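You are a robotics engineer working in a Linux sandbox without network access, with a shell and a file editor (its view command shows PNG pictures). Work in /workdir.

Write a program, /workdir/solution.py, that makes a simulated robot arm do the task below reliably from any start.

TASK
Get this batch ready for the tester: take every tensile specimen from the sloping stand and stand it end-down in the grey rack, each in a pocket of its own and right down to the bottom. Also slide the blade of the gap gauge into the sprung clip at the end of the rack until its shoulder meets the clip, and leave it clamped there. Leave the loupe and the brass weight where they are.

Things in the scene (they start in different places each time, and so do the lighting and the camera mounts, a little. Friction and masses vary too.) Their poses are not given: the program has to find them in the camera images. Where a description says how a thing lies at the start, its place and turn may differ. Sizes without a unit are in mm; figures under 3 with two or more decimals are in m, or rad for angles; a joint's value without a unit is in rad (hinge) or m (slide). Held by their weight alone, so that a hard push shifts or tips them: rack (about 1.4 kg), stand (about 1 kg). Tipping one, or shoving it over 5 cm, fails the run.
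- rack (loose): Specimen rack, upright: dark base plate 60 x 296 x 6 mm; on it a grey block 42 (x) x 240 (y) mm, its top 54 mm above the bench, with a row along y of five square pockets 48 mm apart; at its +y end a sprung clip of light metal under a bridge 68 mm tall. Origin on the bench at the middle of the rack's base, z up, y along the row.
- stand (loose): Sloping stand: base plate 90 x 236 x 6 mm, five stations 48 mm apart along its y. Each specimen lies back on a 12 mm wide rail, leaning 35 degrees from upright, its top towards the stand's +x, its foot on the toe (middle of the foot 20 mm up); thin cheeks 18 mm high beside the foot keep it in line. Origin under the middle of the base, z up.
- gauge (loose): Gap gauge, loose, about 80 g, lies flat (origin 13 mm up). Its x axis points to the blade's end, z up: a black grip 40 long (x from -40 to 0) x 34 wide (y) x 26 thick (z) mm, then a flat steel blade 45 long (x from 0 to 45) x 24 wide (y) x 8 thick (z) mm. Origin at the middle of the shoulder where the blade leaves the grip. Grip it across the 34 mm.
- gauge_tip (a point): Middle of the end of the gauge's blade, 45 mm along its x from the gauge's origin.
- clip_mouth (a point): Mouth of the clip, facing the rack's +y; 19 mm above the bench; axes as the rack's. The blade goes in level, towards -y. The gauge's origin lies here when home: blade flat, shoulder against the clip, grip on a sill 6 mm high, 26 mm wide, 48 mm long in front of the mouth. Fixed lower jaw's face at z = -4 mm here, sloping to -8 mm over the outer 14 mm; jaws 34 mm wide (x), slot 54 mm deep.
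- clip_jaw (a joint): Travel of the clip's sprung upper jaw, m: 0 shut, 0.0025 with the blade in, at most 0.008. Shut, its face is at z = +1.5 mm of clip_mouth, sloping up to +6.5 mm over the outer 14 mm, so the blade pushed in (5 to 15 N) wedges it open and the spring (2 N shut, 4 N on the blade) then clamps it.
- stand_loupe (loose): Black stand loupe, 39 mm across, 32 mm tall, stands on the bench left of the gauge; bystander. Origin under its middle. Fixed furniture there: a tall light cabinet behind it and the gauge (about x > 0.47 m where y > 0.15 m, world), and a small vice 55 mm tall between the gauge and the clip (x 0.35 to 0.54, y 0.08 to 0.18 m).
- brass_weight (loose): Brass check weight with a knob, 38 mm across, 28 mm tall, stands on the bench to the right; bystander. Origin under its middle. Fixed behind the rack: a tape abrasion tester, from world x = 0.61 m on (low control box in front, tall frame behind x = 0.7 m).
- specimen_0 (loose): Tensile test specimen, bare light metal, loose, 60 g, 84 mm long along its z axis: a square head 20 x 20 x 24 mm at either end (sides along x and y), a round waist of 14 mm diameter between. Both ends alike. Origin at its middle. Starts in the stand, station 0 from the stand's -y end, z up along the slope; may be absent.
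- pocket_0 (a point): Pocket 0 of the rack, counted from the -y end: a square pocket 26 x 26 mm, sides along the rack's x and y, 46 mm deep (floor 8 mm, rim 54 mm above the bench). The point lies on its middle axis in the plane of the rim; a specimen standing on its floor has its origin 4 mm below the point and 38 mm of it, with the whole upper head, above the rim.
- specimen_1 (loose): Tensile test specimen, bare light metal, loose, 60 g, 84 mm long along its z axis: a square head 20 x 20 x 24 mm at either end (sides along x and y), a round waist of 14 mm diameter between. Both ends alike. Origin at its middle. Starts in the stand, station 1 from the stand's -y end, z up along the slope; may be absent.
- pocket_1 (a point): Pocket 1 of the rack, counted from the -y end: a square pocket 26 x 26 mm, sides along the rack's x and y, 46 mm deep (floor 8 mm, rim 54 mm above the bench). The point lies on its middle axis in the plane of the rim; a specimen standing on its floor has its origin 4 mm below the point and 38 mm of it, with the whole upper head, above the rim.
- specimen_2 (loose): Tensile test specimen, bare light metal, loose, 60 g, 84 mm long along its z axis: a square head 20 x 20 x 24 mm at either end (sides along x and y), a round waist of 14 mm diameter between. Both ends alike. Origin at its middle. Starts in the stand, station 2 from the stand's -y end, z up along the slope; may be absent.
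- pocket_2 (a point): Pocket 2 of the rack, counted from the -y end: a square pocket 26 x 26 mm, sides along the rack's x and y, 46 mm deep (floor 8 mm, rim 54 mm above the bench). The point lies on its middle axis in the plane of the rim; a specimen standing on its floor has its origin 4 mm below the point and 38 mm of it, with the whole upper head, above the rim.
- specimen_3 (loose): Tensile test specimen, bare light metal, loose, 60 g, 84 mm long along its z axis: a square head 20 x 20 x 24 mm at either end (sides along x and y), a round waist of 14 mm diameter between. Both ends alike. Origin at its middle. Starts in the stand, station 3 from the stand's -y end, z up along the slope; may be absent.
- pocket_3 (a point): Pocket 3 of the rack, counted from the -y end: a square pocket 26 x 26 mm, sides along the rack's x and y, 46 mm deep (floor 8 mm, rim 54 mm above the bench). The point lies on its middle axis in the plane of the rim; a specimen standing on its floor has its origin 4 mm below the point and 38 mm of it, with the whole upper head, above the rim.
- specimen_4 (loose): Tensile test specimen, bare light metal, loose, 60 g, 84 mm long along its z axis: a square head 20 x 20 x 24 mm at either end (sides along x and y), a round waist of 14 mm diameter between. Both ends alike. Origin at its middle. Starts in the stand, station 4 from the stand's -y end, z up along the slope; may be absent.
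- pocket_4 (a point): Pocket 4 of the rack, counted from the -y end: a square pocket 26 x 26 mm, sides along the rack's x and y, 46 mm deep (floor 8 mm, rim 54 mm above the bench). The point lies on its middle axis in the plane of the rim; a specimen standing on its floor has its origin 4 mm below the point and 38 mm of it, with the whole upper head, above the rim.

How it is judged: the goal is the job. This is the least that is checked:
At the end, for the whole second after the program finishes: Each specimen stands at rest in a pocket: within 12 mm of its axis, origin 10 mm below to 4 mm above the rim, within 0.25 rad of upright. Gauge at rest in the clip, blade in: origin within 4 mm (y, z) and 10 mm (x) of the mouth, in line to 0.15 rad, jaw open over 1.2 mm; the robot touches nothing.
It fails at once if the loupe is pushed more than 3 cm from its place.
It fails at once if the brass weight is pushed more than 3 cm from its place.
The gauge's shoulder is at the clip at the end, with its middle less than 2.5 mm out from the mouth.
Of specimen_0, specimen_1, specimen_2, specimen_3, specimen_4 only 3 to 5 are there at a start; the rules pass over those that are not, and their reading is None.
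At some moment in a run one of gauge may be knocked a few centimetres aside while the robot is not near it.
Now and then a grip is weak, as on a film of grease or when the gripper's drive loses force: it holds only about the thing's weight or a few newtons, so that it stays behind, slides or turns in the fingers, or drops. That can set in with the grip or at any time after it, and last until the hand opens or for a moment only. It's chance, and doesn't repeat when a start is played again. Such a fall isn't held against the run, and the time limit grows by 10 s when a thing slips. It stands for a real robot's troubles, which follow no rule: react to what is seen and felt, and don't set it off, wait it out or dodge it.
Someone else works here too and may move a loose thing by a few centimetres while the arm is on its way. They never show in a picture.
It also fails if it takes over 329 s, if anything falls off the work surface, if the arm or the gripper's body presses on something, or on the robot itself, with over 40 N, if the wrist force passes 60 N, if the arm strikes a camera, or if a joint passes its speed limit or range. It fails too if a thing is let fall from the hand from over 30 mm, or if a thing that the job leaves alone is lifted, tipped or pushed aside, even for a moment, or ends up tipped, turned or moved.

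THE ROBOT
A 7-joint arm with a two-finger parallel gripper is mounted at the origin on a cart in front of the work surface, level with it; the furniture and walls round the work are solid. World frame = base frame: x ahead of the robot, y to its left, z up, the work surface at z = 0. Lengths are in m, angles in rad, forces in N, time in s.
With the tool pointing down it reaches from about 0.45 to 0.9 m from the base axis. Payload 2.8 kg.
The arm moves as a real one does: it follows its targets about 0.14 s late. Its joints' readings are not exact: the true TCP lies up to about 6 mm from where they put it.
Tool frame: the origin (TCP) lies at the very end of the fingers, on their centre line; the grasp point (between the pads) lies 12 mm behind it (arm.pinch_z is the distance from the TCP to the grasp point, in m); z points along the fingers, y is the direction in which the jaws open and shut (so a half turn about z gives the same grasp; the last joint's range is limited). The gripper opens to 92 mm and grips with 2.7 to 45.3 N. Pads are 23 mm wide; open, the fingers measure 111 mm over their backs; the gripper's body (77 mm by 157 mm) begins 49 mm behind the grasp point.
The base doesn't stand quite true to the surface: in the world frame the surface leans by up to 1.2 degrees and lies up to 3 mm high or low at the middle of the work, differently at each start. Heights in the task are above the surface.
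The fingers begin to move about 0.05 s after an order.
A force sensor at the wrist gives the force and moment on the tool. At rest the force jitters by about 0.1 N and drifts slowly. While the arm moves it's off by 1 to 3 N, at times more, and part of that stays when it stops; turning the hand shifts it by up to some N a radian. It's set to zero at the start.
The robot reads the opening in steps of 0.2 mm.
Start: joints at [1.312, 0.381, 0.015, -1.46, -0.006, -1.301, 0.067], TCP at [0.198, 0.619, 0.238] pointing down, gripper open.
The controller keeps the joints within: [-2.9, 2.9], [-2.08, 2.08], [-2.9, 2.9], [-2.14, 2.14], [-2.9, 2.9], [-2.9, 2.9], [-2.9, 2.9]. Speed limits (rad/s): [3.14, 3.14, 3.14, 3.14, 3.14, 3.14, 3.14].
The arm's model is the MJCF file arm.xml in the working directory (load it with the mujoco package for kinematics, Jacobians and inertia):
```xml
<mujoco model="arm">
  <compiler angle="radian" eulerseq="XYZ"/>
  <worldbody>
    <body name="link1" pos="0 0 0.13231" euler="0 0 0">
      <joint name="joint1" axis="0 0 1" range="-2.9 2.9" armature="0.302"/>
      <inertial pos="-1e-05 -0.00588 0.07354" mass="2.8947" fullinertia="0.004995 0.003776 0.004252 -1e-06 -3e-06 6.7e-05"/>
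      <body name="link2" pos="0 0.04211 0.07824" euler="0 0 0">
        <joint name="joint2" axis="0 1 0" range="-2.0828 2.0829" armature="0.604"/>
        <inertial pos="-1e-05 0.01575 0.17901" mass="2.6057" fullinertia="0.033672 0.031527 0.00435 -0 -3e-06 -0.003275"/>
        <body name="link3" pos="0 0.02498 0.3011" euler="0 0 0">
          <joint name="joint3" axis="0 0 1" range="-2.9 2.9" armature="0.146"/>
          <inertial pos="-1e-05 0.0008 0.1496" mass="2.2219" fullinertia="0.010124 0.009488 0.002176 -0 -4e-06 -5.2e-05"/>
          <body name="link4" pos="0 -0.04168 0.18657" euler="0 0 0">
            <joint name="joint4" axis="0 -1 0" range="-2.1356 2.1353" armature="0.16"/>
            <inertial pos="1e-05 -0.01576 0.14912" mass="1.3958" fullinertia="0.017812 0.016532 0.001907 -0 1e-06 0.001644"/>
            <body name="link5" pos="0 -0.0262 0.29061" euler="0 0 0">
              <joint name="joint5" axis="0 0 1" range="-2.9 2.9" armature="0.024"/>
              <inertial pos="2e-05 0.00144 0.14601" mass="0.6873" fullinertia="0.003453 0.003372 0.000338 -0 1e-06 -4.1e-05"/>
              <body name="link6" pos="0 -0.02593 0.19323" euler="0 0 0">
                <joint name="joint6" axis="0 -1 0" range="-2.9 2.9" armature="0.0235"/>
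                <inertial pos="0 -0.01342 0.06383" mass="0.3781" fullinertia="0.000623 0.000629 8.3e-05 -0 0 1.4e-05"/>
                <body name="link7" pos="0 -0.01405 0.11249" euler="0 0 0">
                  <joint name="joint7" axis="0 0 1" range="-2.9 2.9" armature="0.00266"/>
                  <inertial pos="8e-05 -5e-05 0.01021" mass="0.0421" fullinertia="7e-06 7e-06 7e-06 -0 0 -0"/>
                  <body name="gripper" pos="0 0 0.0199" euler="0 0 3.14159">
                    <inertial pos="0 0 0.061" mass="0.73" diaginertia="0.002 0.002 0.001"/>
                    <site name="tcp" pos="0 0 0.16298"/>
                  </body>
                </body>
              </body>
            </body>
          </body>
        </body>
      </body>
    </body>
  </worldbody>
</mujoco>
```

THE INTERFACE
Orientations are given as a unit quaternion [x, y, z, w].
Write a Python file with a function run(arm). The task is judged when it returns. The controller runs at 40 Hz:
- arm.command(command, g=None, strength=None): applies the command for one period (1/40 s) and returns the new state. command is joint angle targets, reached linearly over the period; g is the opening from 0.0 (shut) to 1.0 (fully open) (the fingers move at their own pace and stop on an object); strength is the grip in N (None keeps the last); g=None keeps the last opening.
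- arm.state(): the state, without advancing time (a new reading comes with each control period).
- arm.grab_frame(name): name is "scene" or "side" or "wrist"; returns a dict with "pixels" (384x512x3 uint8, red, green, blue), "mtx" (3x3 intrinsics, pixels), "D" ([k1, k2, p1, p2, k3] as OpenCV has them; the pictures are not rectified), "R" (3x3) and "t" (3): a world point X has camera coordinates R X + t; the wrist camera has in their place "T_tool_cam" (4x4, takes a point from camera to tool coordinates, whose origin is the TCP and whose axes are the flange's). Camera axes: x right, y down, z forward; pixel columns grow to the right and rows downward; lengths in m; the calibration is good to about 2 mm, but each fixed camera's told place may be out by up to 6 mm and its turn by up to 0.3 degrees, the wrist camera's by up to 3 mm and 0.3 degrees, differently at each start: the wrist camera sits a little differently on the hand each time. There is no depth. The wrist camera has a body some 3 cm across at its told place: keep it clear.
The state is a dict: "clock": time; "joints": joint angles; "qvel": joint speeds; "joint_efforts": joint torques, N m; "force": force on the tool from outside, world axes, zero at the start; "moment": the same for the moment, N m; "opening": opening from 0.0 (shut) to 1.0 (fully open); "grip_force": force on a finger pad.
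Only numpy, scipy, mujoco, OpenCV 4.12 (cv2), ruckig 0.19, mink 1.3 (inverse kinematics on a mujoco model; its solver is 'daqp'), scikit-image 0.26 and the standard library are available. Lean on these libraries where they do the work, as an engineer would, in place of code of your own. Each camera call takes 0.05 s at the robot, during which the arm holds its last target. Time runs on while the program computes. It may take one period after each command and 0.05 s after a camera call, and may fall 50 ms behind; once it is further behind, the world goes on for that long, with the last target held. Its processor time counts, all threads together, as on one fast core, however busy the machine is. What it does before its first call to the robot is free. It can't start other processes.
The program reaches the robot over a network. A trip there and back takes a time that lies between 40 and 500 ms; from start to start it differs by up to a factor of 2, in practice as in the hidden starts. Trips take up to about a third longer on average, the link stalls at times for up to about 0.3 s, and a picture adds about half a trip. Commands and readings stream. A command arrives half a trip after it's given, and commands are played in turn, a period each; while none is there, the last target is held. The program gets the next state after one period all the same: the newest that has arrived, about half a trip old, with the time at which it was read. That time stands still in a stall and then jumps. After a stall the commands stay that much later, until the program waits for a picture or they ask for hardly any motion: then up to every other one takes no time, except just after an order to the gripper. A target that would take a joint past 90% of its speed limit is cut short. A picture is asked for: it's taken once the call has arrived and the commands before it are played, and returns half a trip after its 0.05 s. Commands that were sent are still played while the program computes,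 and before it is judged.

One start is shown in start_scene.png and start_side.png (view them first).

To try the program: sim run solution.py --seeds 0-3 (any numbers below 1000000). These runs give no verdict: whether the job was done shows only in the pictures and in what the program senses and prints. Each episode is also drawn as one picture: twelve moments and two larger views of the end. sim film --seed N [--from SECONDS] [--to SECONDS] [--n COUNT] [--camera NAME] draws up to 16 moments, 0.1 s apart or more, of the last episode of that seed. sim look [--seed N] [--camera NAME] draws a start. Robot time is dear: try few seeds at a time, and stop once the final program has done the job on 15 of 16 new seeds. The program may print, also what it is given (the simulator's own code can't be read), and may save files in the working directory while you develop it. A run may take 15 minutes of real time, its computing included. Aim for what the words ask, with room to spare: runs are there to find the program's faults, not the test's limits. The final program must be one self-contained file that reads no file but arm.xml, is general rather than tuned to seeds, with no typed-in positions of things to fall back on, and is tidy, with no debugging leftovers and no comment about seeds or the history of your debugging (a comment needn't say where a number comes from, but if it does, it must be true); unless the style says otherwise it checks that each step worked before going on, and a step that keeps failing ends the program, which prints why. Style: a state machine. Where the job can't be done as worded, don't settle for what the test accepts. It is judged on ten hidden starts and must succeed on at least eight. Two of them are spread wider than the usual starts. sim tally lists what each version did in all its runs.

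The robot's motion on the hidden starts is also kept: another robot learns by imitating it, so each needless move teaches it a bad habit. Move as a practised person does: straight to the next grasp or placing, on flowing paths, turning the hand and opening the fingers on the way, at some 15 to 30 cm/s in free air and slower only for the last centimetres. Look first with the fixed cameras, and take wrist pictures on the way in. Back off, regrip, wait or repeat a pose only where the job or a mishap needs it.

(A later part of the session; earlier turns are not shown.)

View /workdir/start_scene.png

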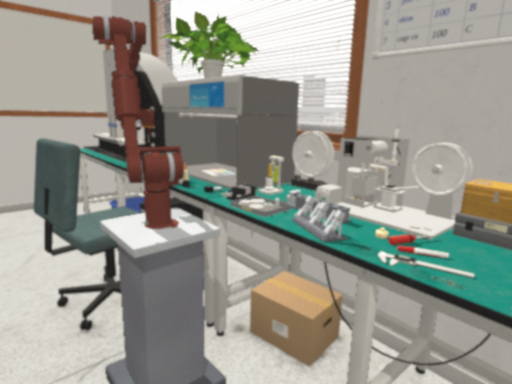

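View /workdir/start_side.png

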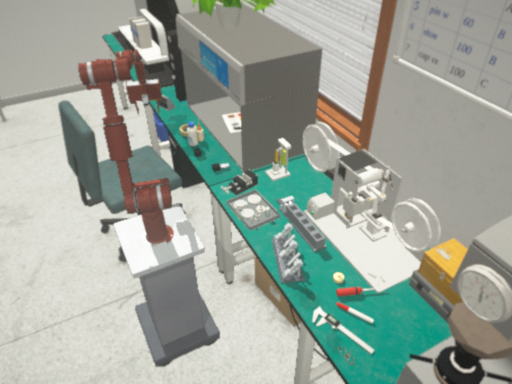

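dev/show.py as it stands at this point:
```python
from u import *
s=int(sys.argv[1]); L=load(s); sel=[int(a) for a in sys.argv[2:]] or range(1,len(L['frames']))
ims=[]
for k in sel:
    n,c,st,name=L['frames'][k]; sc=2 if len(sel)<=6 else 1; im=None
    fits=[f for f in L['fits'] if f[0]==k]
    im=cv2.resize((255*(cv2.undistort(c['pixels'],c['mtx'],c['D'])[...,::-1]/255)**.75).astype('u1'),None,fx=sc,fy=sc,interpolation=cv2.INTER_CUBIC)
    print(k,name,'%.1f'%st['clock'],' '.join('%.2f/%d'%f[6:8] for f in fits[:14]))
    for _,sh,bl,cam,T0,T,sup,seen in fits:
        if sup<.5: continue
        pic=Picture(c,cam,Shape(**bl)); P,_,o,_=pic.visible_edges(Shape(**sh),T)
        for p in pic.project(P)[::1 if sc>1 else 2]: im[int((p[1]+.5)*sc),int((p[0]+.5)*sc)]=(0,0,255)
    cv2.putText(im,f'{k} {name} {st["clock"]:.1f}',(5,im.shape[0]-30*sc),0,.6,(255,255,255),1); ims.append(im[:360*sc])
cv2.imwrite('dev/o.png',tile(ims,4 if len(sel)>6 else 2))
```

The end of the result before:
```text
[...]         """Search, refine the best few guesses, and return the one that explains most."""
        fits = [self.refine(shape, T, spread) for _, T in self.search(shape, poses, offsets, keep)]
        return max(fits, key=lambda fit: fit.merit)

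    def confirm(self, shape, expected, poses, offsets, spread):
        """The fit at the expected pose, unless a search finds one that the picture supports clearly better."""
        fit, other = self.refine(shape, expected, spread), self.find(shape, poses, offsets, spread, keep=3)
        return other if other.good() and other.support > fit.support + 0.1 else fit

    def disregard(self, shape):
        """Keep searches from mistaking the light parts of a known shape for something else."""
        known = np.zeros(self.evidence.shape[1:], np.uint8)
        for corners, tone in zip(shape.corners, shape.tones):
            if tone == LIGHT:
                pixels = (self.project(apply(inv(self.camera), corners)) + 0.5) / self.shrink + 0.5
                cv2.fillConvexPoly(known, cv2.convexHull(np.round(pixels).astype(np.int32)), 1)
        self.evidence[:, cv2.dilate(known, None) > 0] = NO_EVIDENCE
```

```bash
cd /workdir && python - <<'E'
import sys; sys.path.insert(0,'dev')
from u import *
for s in (408,410):
    L=load(s); print([(k,f[3],round(f[2]['clock'],1)) for k,f in enumerate(L['frames'])])
E
python dev/show.py 408 6 10 11 12; cat dev/u.py; ls dev
```

View /workdir/dev/o.png

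```text
[(0, 'survey', 0.2), (1, 'approach_stand', 5.2), (2, 'aim_specimen', 9.1), (3, 'approach_stand', 13.1), (4, 'aim_specimen', 16.7), (5, 'approach_stand', 20.4), (6, 'aim_specimen', 24.1), (7, 'approach_gauge', 30.3), (8, 'aim_gauge', 35.3), (9, 'check_push', 38.7), (10, 'inspect', 41.9), (11, 'seek_specimen', 43.4), (12, 'inspect', 45.0), (13, 'seek_specimen', 46.5), (14, 'inspect', 48.1), (15, 'seek_specimen', 49.7), (16, 'inspect', 51.3)]
[(0, 'survey', 0.2), (1, 'approach_stand', 5.4), (2, 'aim_specimen', 9.8), (3, 'approach_stand', 13.8), (4, 'aim_specimen', 17.7), (5, 'approach_stand', 21.7), (6, 'aim_specimen', 25.6), (7, 'approach_gauge', 31.3), (8, 'aim_gauge', 36.4), (9, 'check_push', 39.7), (10, 'inspect', 42.9)]
6 aim_specimen 24.1 0.71/360 0.71/360 0.56/325 0.59/175 0.61/387 0.80/1246 0.79/1247 1.00/104 1.00/104 1.00/104 1.00/104 1.00/104 1.00/105 1.00/105
10 inspect 41.9 0.85/1612 0.39/1544 0.71/96 0.81/96 0.68/96 0.79/96 0.77/96 0.70/96 0.72/96 0.70/96 0.68/96 0.72/96 0.70/96 0.68/96
11 seek_specimen 43.4 0.87/1707 0.87/1707 1.00/88 1.00/88 1.00/88 1.00/88 1.00/88 1.00/89 1.00/89 0.48/89 1.00/89 1.00/89 1.00/89 1.00/89
12 inspect 45.0 0.85/1632 0.41/1605 0.79/98 0.85/98 0.83/98 0.79/98 0.79/98 0.70/98 0.70/98 0.70/98 0.74/98 0.70/98 0.70/97 0.70/97
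import sys; sys.path[:0]=['/workdir','/workdir/dev']
from solution import *
import pickle,glob,time,p1
np.set_printoptions(precision=2,suppress=True,linewidth=170)
def fixed(c):
    T=np.eye(4);T[:3,:3]=c['R'];T[:3,3]=c['t'];return Picture(c,inv(T))
def draw(pic,c,items,s=3,gamma=.75):
    im=cv2.resize((255*(cv2.undistort(c['pixels'],c['mtx'],c['D'])[...,::-1]/255)**gamma).astype('u1'),None,fx=s,fy=s,interpolation=cv2.INTER_CUBIC)
    for sh,T in items:
        P,n,o,ln=pic.visible_edges(sh,T)
        for p,k in zip(pic.project(P),o): cv2.circle(im,tuple(int(round(v)) for v in (p+.5)*s-.5),1,(0,0,255) if k else (0,255,255),-1)
    return im
def show(T): return np.r_[T[:3,3]*1e3,Rotation.from_matrix(T[:3,:3]).as_euler('ZYX',degrees=True)]
def tile(ims,n):
    ims=list(ims); ims+=[ims[0]*0]*(-len(ims)%n); return np.vstack([np.hstack(ims[i:i+n]) for i in range(0,len(ims),n)])
def calib(c,s):
    C=c['T_tool_cam']; pic=Picture(c,C,HOUSING,2); sh=both_sides(FINGER,s['opening']*.092).at(inv(C)); r=(-.003,.003)
    T=pic.search(sh,[C],grid(r,r,r,.001))[0][1]
    f=pic.refine(sh,T,np.full(6,.002),prior=C,reaches=(3,3,2,2,2)); return C@inv(f.pose)@C
def wpic(c,s,C,extra=NOTHING):
    X=p1.fk(s['joints']); return Picture(c,X@C,(HOUSING+both_sides(FINGER+CARRIAGE,s['opening']*.092+.0025).plain()).at(X)+extra,2)
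def tune(make,p,obs,SP,steps=(1,.5,.5,.25,.25),free=None):
    p=np.array(p,float); st=[o[1] for o in obs]
    def ev(p,upd=False):
        cost=[];base=make(p)
        for i,(pic,T0,ex) in enumerate(obs):
            sh=base(ex) if callable(base) else base
            f=pic.refine(sh,st[i],SP,prior=T0,reaches=(2,2))
            if upd: st[i]=f.pose
            P,n,o,ln=pic.visible_edges(sh,f.pose); off,con,_=pic.match(P,n,3); cost.append(np.mean((np.log1p((off/.6)**2)-2)*con/(con+.1)))
        return np.mean(cost)
    for h in steps:
        ev(p,True); best=ev(p)
        for j in free or range(len(p)):
            for s in(h,-h):
                for _ in range(4):
                    q=p.copy();q[j]+=s;c=ev(q)
                    if c<best-2e-4: p,best=q,c
                    else: break
        print(p,best)
    return p,st
def load(s): return pickle.load(open(f'/workdir/dev/d/s{s}.pkl','rb'))
def views(s,*names):
    """(k, frame, state, note before, note after, mount)"""
    L=load(s); N=L['notes']
    for k,(n,c,st,name) in enumerate(L['frames']):
        if name in names and n=='wrist':
            i=[j for j,x in enumerate(N) if x[2]>k][0]; yield k,c,st,N[i-1][3],N[i][3],N[i][4]
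a_geom.py
b_models.py
c_vision.py
d
d_robot.py
dbg.py
e_job.py
ed.py
go.sh
keep
kin.py
kin2.py
mk.sh
o.png
o2.png
out.txt
p0.py
p1.py
p_100.py
p_drop.py
p_piv.py
p_probe.py
s0.png
s1.png
s2.png
show.py
t1.py
t10.py
t11.py
t12.py
t13.py
t14.py
t15.py
t16.py
t17.py
t18.py
t19.py
t2.py
t20.py
t21.py
t22.py
t23.py
t24.py
t25.py
t26.py
t27.py
t3.py
t4.py
t5.py
t6.py
t7.py
t8.py
t9.py
tr.py
u.py
v0.py
v1.py
v2.py
v3.py
v4.py
wrap.py
x1.py
```

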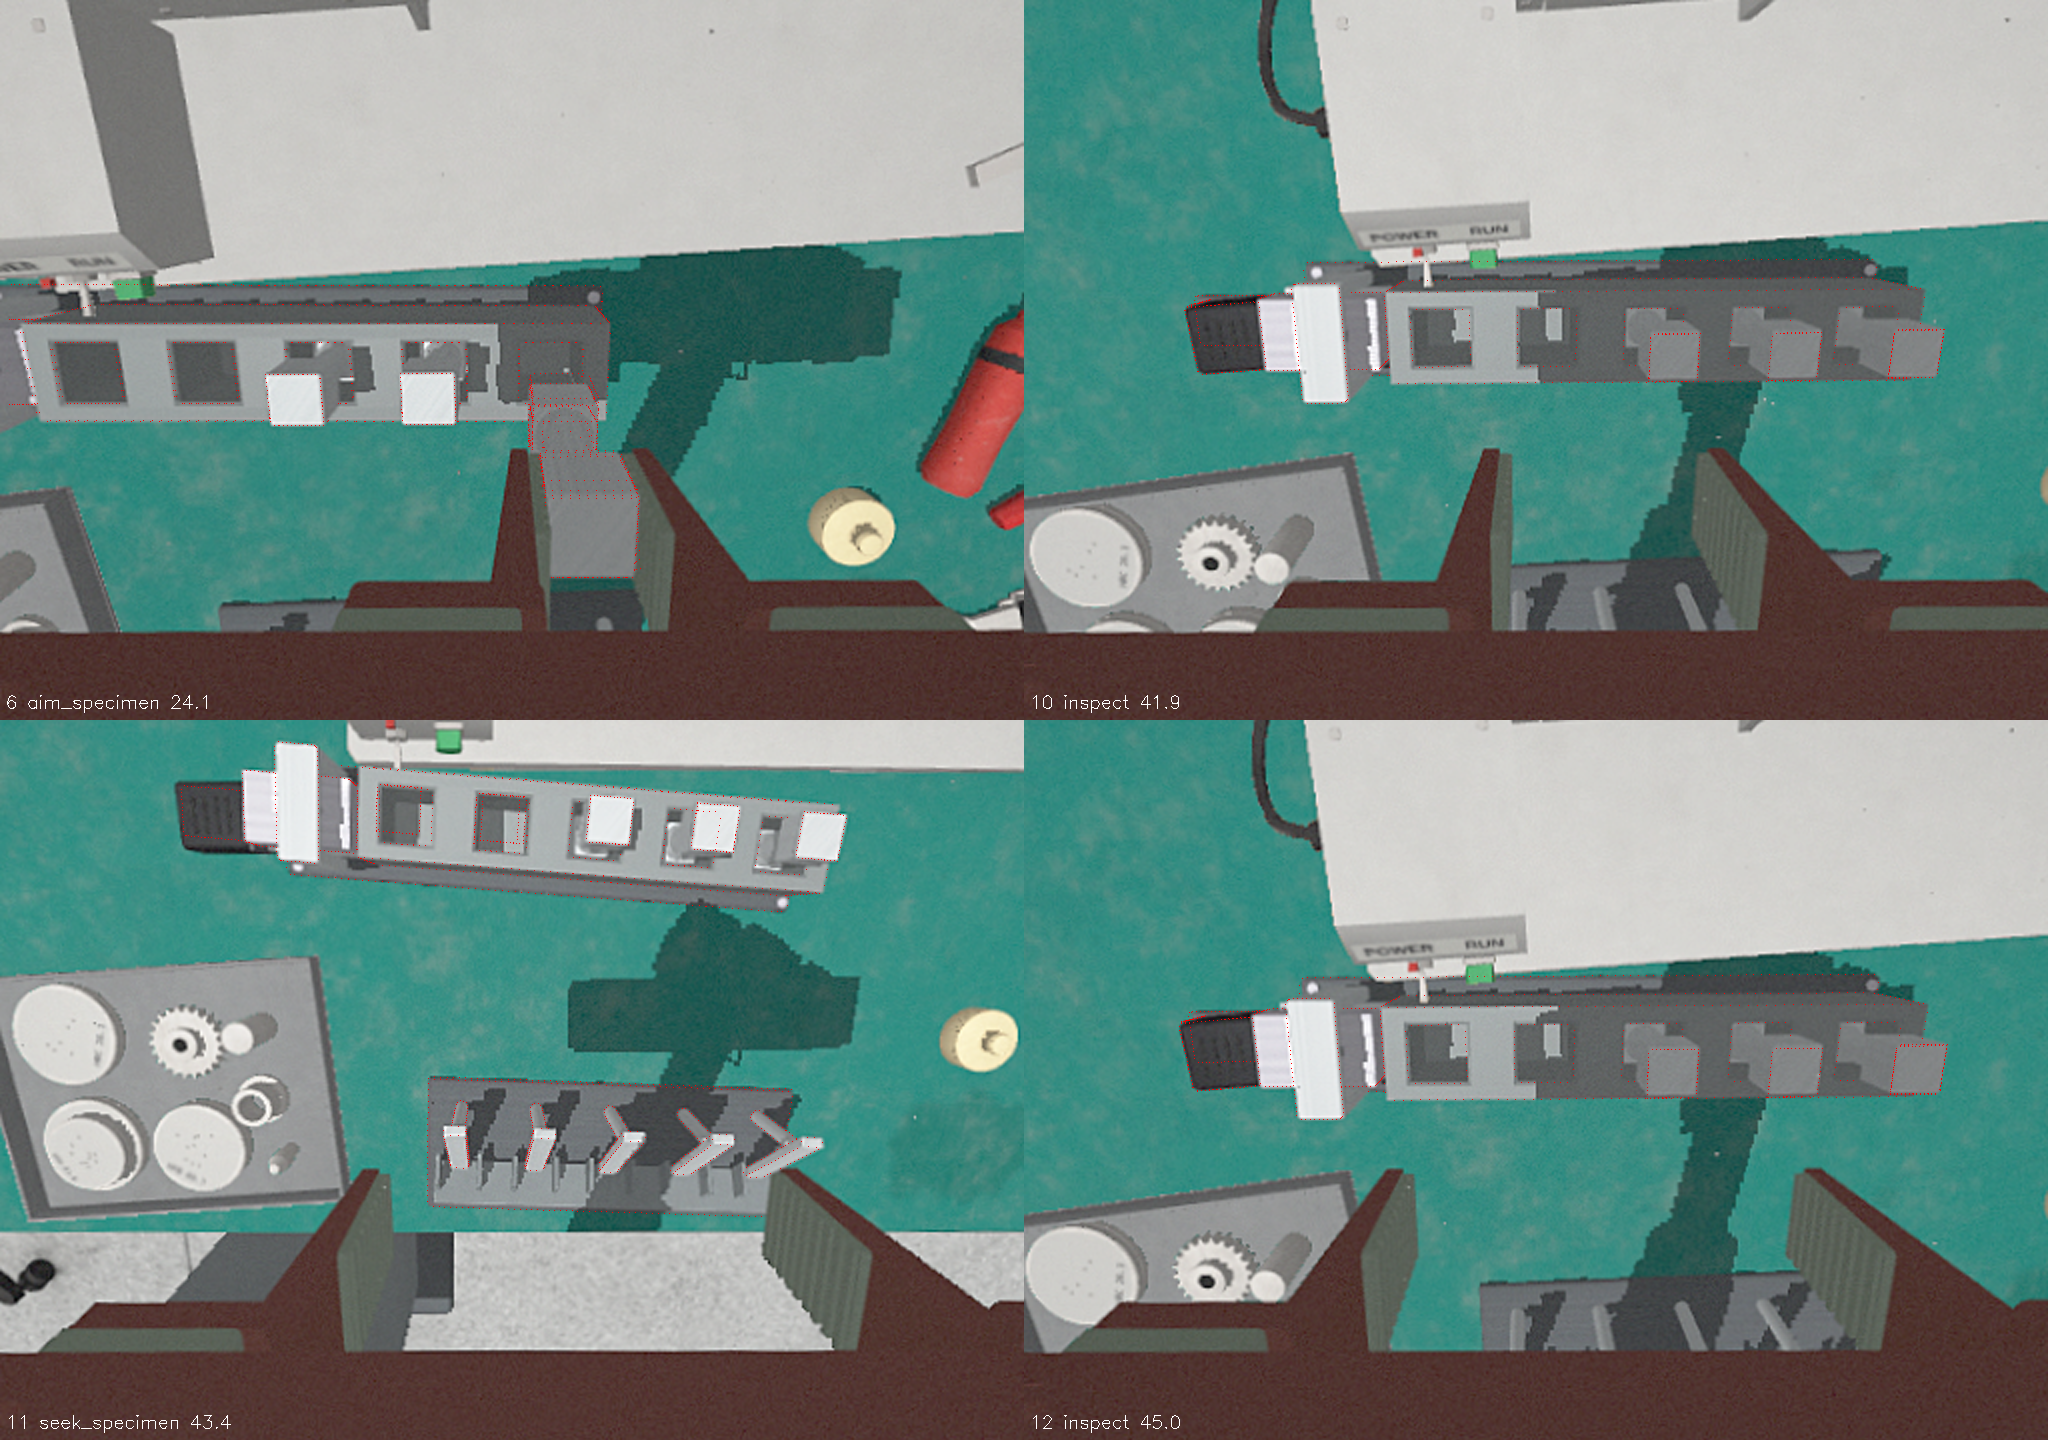

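```bash
cd /workdir && cat > dev/t28.py <<'E'
from u import *
import re
rows=[]
for f in sorted(glob.glob('dev/d/s*.pkl')):
    s=int(f.split('/s')[-1][:-4])
    if s>=800: continue
    try: V=list(views(s,'aim_specimen','inspect'))
    except Exception as e: continue
    for k,c,st,b,a,C in V:
        if a['rack'] is None: continue
        truth=set(b['filled'])
        ex=SPECIMEN.at(p1.fk(st['joints'])@a['held']) if st['opening']*92<24 and st['grip_force']>1 else NOTHING
        pic=wpic(c,st,C,ex)
        for i in range(5):
            m=a['rack']@POCKETS[i]
            fits=[pic.refine(HEAD_TOP,shifted(m,o),IN_POCKET,m,reaches=(3,2,2)) for o in [(0,0,0),*square(2*MM)]]
            ft=max(fits,key=lambda f:f.lighter)
            if ft.length<75: continue
            P,n,o,ln=pic.visible_edges(HEAD_TOP,ft.pose); px=pic.project(P)
            def at(d): return cv2.remap(pic.channels,np.float32(px+d*n)[None],None,cv2.INTER_LINEAR)[0]
            ins,out=at(-2),at(2); g=lambda v:v[:,1]/(v[:,0]+10)
            off,con,dk=pic.match(P,n,2); sh=(abs(off)<1)&(con>.03)
            alt=np.mean(sh&(dk|(g(out)>g(ins)+.2)))
            rows.append((i in truth,ft.lighter,ft.support,alt,s,k,i))
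R=np.array(rows)
for t in (1,0):
    r=R[R[:,0]==t]; print(t,len(r))
    for col in (1,2,3):
        o=np.argsort(r[:,col]*(1 if t else -1))[:7]; print('  ',col,[tuple(np.round(x[1:],2).tolist()) for x in r[o]])
E
python dev/t28.py; python dev/show.py 410 2 4 6 10
```

View /workdir/dev/o.png

```text
1 180
   1 [(0.49, 0.74, 0.68, 408.0, 12.0, 1.0), (0.49, 0.72, 0.68, 408.0, 14.0, 1.0), (0.49, 0.68, 0.68, 408.0, 10.0, 1.0), (0.5, 0.74, 0.72, 408.0, 16.0, 1.0), (0.52, 0.68, 0.66, 408.0, 14.0, 2.0), (0.56, 0.72, 0.68, 408.0, 12.0, 2.0), (0.59, 0.83, 0.66, 404.0, 14.0, 2.0)]
   2 [(0.49, 0.68, 0.68, 408.0, 10.0, 1.0), (0.52, 0.68, 0.66, 408.0, 14.0, 2.0), (0.62, 0.7, 0.66, 408.0, 10.0, 2.0), (0.49, 0.72, 0.68, 408.0, 14.0, 1.0), (0.56, 0.72, 0.68, 408.0, 12.0, 2.0), (0.49, 0.74, 0.68, 408.0, 12.0, 1.0), (0.74, 0.74, 0.7, 203.0, 16.0, 2.0)]
   3 [(0.69, 0.93, 0.66, 3.0, 20.0, 2.0), (0.52, 0.68, 0.66, 408.0, 14.0, 2.0), (0.62, 0.7, 0.66, 408.0, 10.0, 2.0), (0.59, 0.83, 0.66, 404.0, 14.0, 2.0), (0.56, 0.72, 0.68, 408.0, 12.0, 2.0), (0.71, 0.96, 0.68, 3.0, 19.0, 2.0), (0.49, 0.72, 0.68, 408.0, 14.0, 1.0)]
0 194
   1 [(0.58, 0.58, 0.56, 7.0, 6.0, 3.0), (0.58, 0.58, 0.56, 410.0, 4.0, 0.0), (0.57, 0.57, 0.55, 6.0, 4.0, 0.0), (0.56, 0.56, 0.56, 404.0, 2.0, 2.0), (0.56, 0.56, 0.54, 410.0, 6.0, 3.0), (0.56, 0.56, 0.54, 6.0, 9.0, 1.0), (0.56, 0.56, 0.54, 9.0, 2.0, 1.0)]
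   2 [(0.27, 0.63, 0.26, 410.0, 2.0, 3.0), (0.58, 0.58, 0.56, 7.0, 6.0, 3.0), (0.58, 0.58, 0.56, 410.0, 4.0, 0.0), (0.57, 0.57, 0.55, 6.0, 4.0, 0.0), (0.54, 0.56, 0.52, 10.0, 8.0, 3.0), (0.56, 0.56, 0.56, 404.0, 2.0, 2.0), (0.56, 0.56, 0.54, 410.0, 6.0, 3.0)]
   3 [(0.56, 0.56, 0.56, 404.0, 2.0, 2.0), (0.58, 0.58, 0.56, 410.0, 4.0, 0.0), (0.58, 0.58, 0.56, 7.0, 6.0, 3.0), (0.57, 0.57, 0.55, 6.0, 4.0, 0.0), (0.56, 0.56, 0.54, 410.0, 6.0, 3.0), (0.56, 0.56, 0.54, 6.0, 9.0, 1.0), (0.56, 0.56, 0.54, 9.0, 2.0, 1.0)]
2 aim_specimen 9.8 0.76/345 0.76/352 0.59/384 0.60/312 0.60/191 0.91/1707 0.91/1707
4 aim_specimen 17.7 0.70/350 0.70/350 0.56/312 0.60/386 0.46/384 0.91/1577 0.35/1576 1.00/103 1.00/103 0.51/103 1.00/103 0.51/103
6 aim_specimen 25.6 0.77/355 0.77/354 0.60/383 0.55/314 0.41/386 0.94/1247 0.35/1239 1.00/103 1.00/103 0.59/103 1.00/103 0.63/103 1.00/103 1.00/103
10 inspect 42.9 0.90/1614 0.39/1611 1.00/97 1.00/97 1.00/97 1.00/97 1.00/97 1.00/96 1.00/96 1.00/96 1.00/96 0.98/96 0.94/96 0.92/96
```

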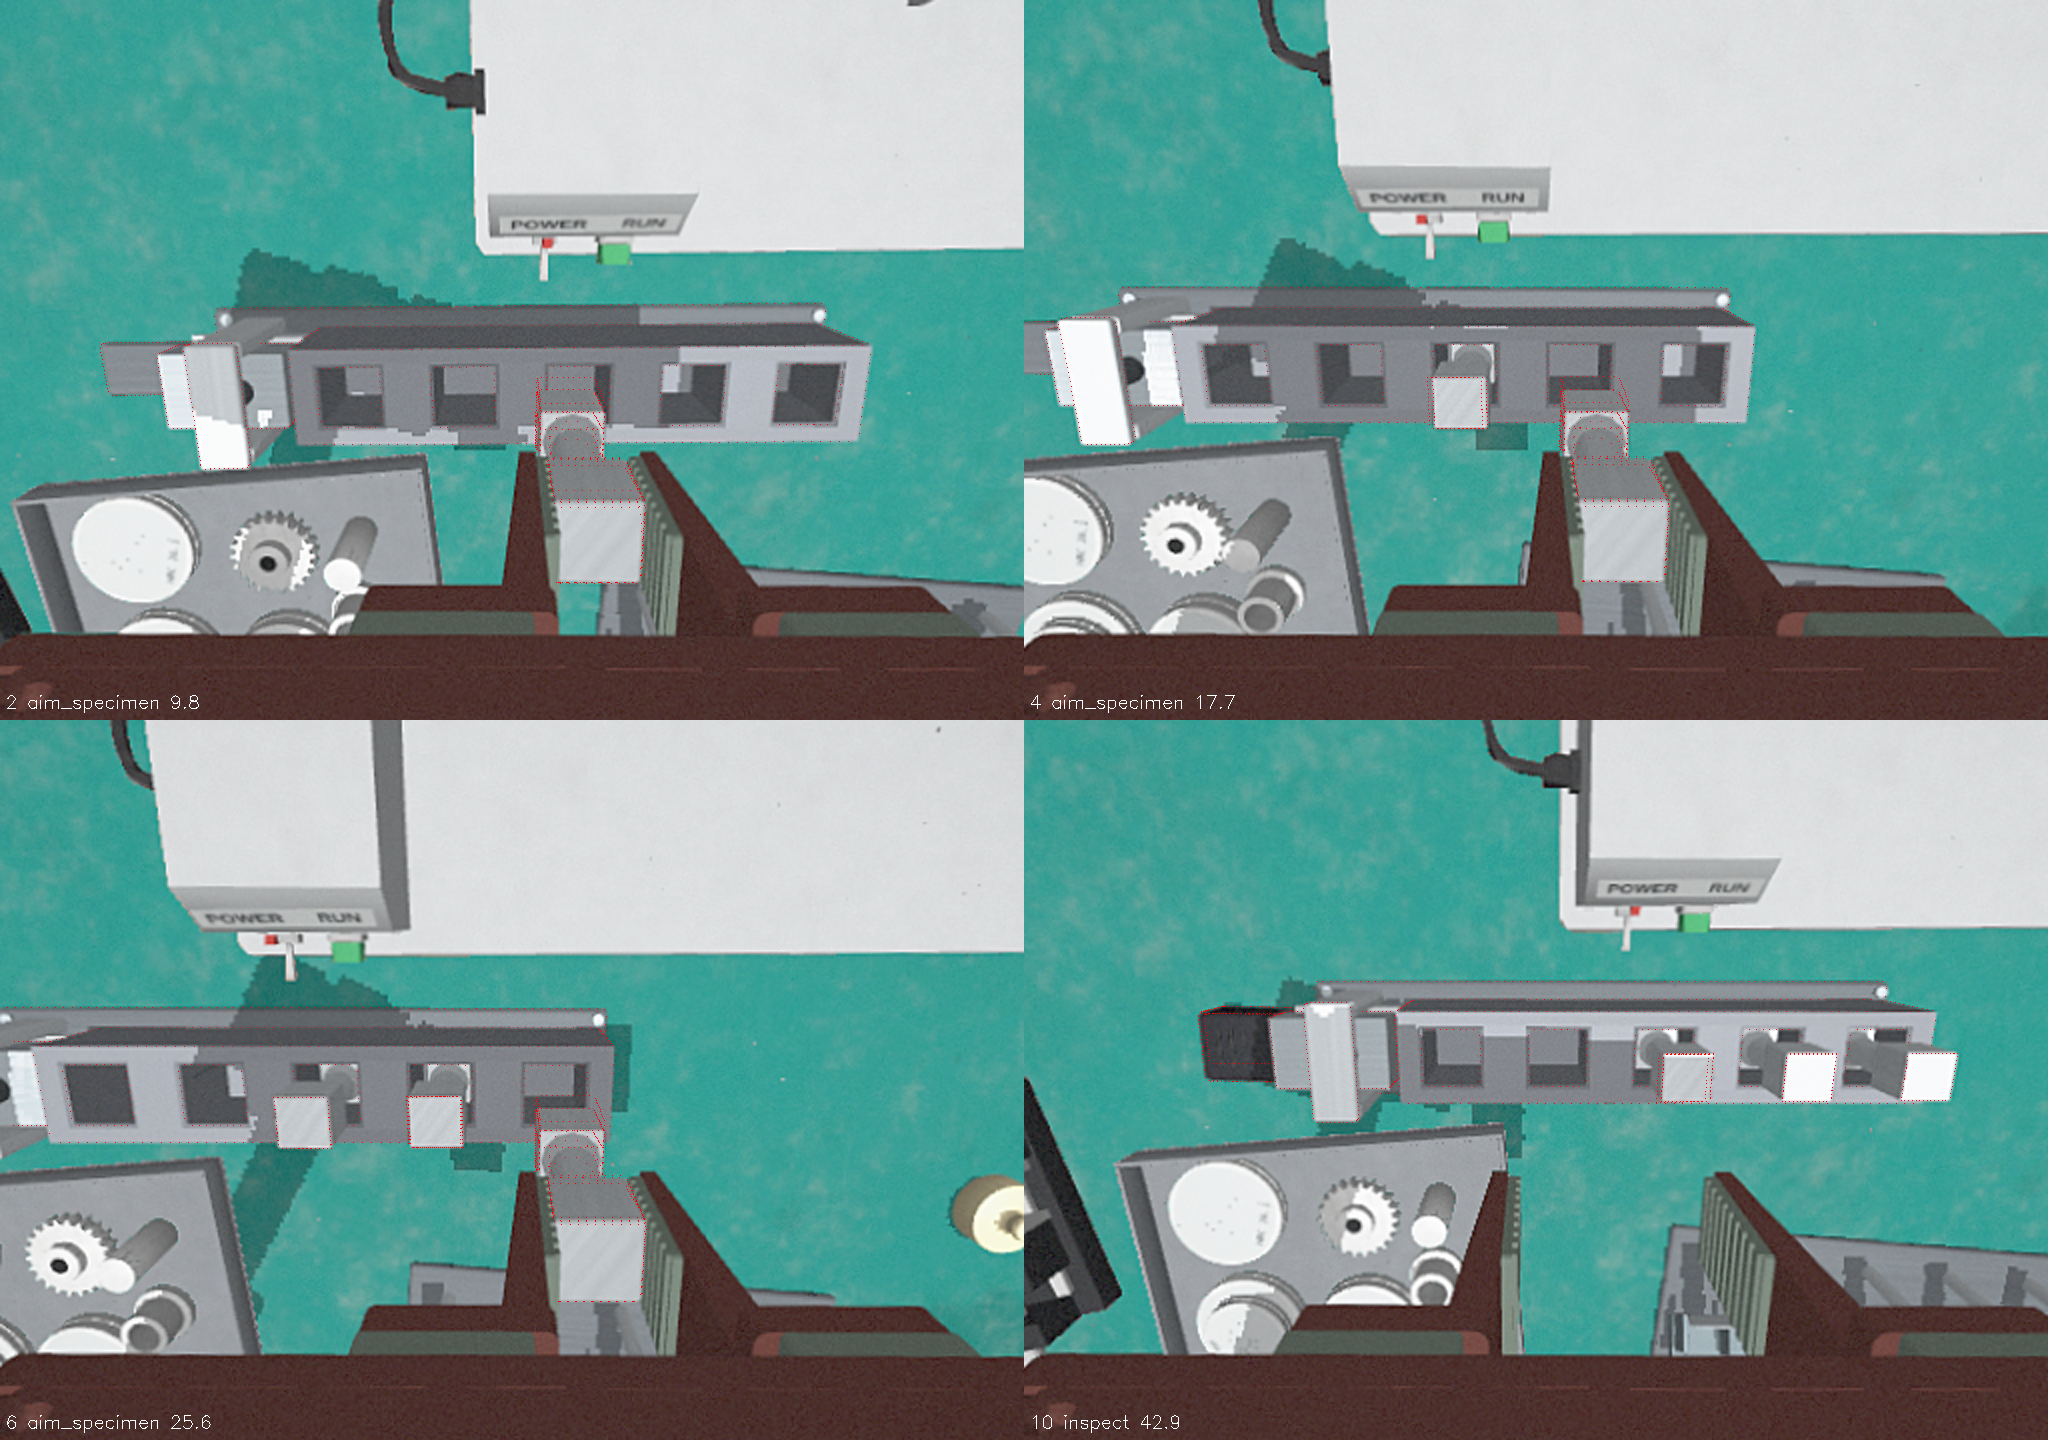

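```bash
cd /workdir && cat dev/tr.py; cat dev/wrap.py | head -70
```

```text
from u import *
L=load(sys.argv[1]); t0,t1=map(float,sys.argv[2:4]); n=int(sys.argv[4]) if len(sys.argv)>4 else 3
for q,g,s,name in L['ticks'][::n]:
    if t0<=s['clock']<=t1: print('%.2f'%s['clock'],name[:12],(p1.fk(q)[:3,3]*1e3).round(1),(p1.fk(s['joints'])[:3,3]*1e3).round(1),s['force'].round(1),s['moment'].round(2),'%.1f %.1f'%(s['opening']*92,s['grip_force']))

# ---- dev logging
import pickle, time as _t, traceback
_run=run; LOG=dict(ticks=[],frames=[],fits=[],notes=[])
def _show(T): return np.r_[T[:3,3]*1e3,Rotation.from_matrix(T[:3,:3]).as_euler('ZYX',degrees=True)].round(1).tolist()
class _Arm:
    def __init__(s,a): s.a=a; s.pinch_z=a.pinch_z; s.last=None
    def state(s): s.last=s.a.state(); return s.last
    def command(s,q,g=None,f=None):
        s.last=s.a.command(q,g,f); LOG['ticks'].append((np.array(q),g,s.last,LOG.get('st'))); return s.last
    def grab_frame(s,n):
        f=s.a.grab_frame(n); LOG['frames'].append((n,f,s.a.state(),LOG.get('st'))); return f
_ref=Picture.refine
def _refine(self,shape,T,*a,**k):
    f=_ref(self,shape,T,*a,**k); LOG['fits'].append((len(LOG['frames'])-1,vars(shape),vars(self.blockers),self.camera,T,f.pose,f.support,f.length)); return f
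Picture.refine=_refine
def _jobrun(self):
    state=self.survey
    while state is not None:
        LOG['st']=state.__name__; t=self.robot.state['clock']
        try: state=state()
        finally: LOG['notes'].append((LOG['st'],t,len(LOG['frames']),{k:(v.copy() if hasattr(v,'copy') else v) for k,v in {**vars(self),**vars(self.scene)}.items() if k!='robot' and isinstance(v,(np.ndarray,set,dict,int,float,type(None)))},self.robot.mount))
Job.run=_jobrun
_cp=Job.check_push
def check_push(self):
    n=_cp(self); print('  push: shoved %.1f'%self.shoved,'gauge',_show(inv(self.scene.rack@HOME)@self.scene.gauge),'F',(LOG['frames'][-1][2]['force']-(0 if self.rest_force is None else self.rest_force)).round(1)); return n
Job.check_push=check_push
def run(arm):
    try: _run(_Arm(arm))
    except Exception: print(traceback.format_exc())
    key='%.3f'%_t.time(); print('log',key)
    pickle.dump(LOG,open(f'dev/d/r_{key}.pkl','wb'))
```

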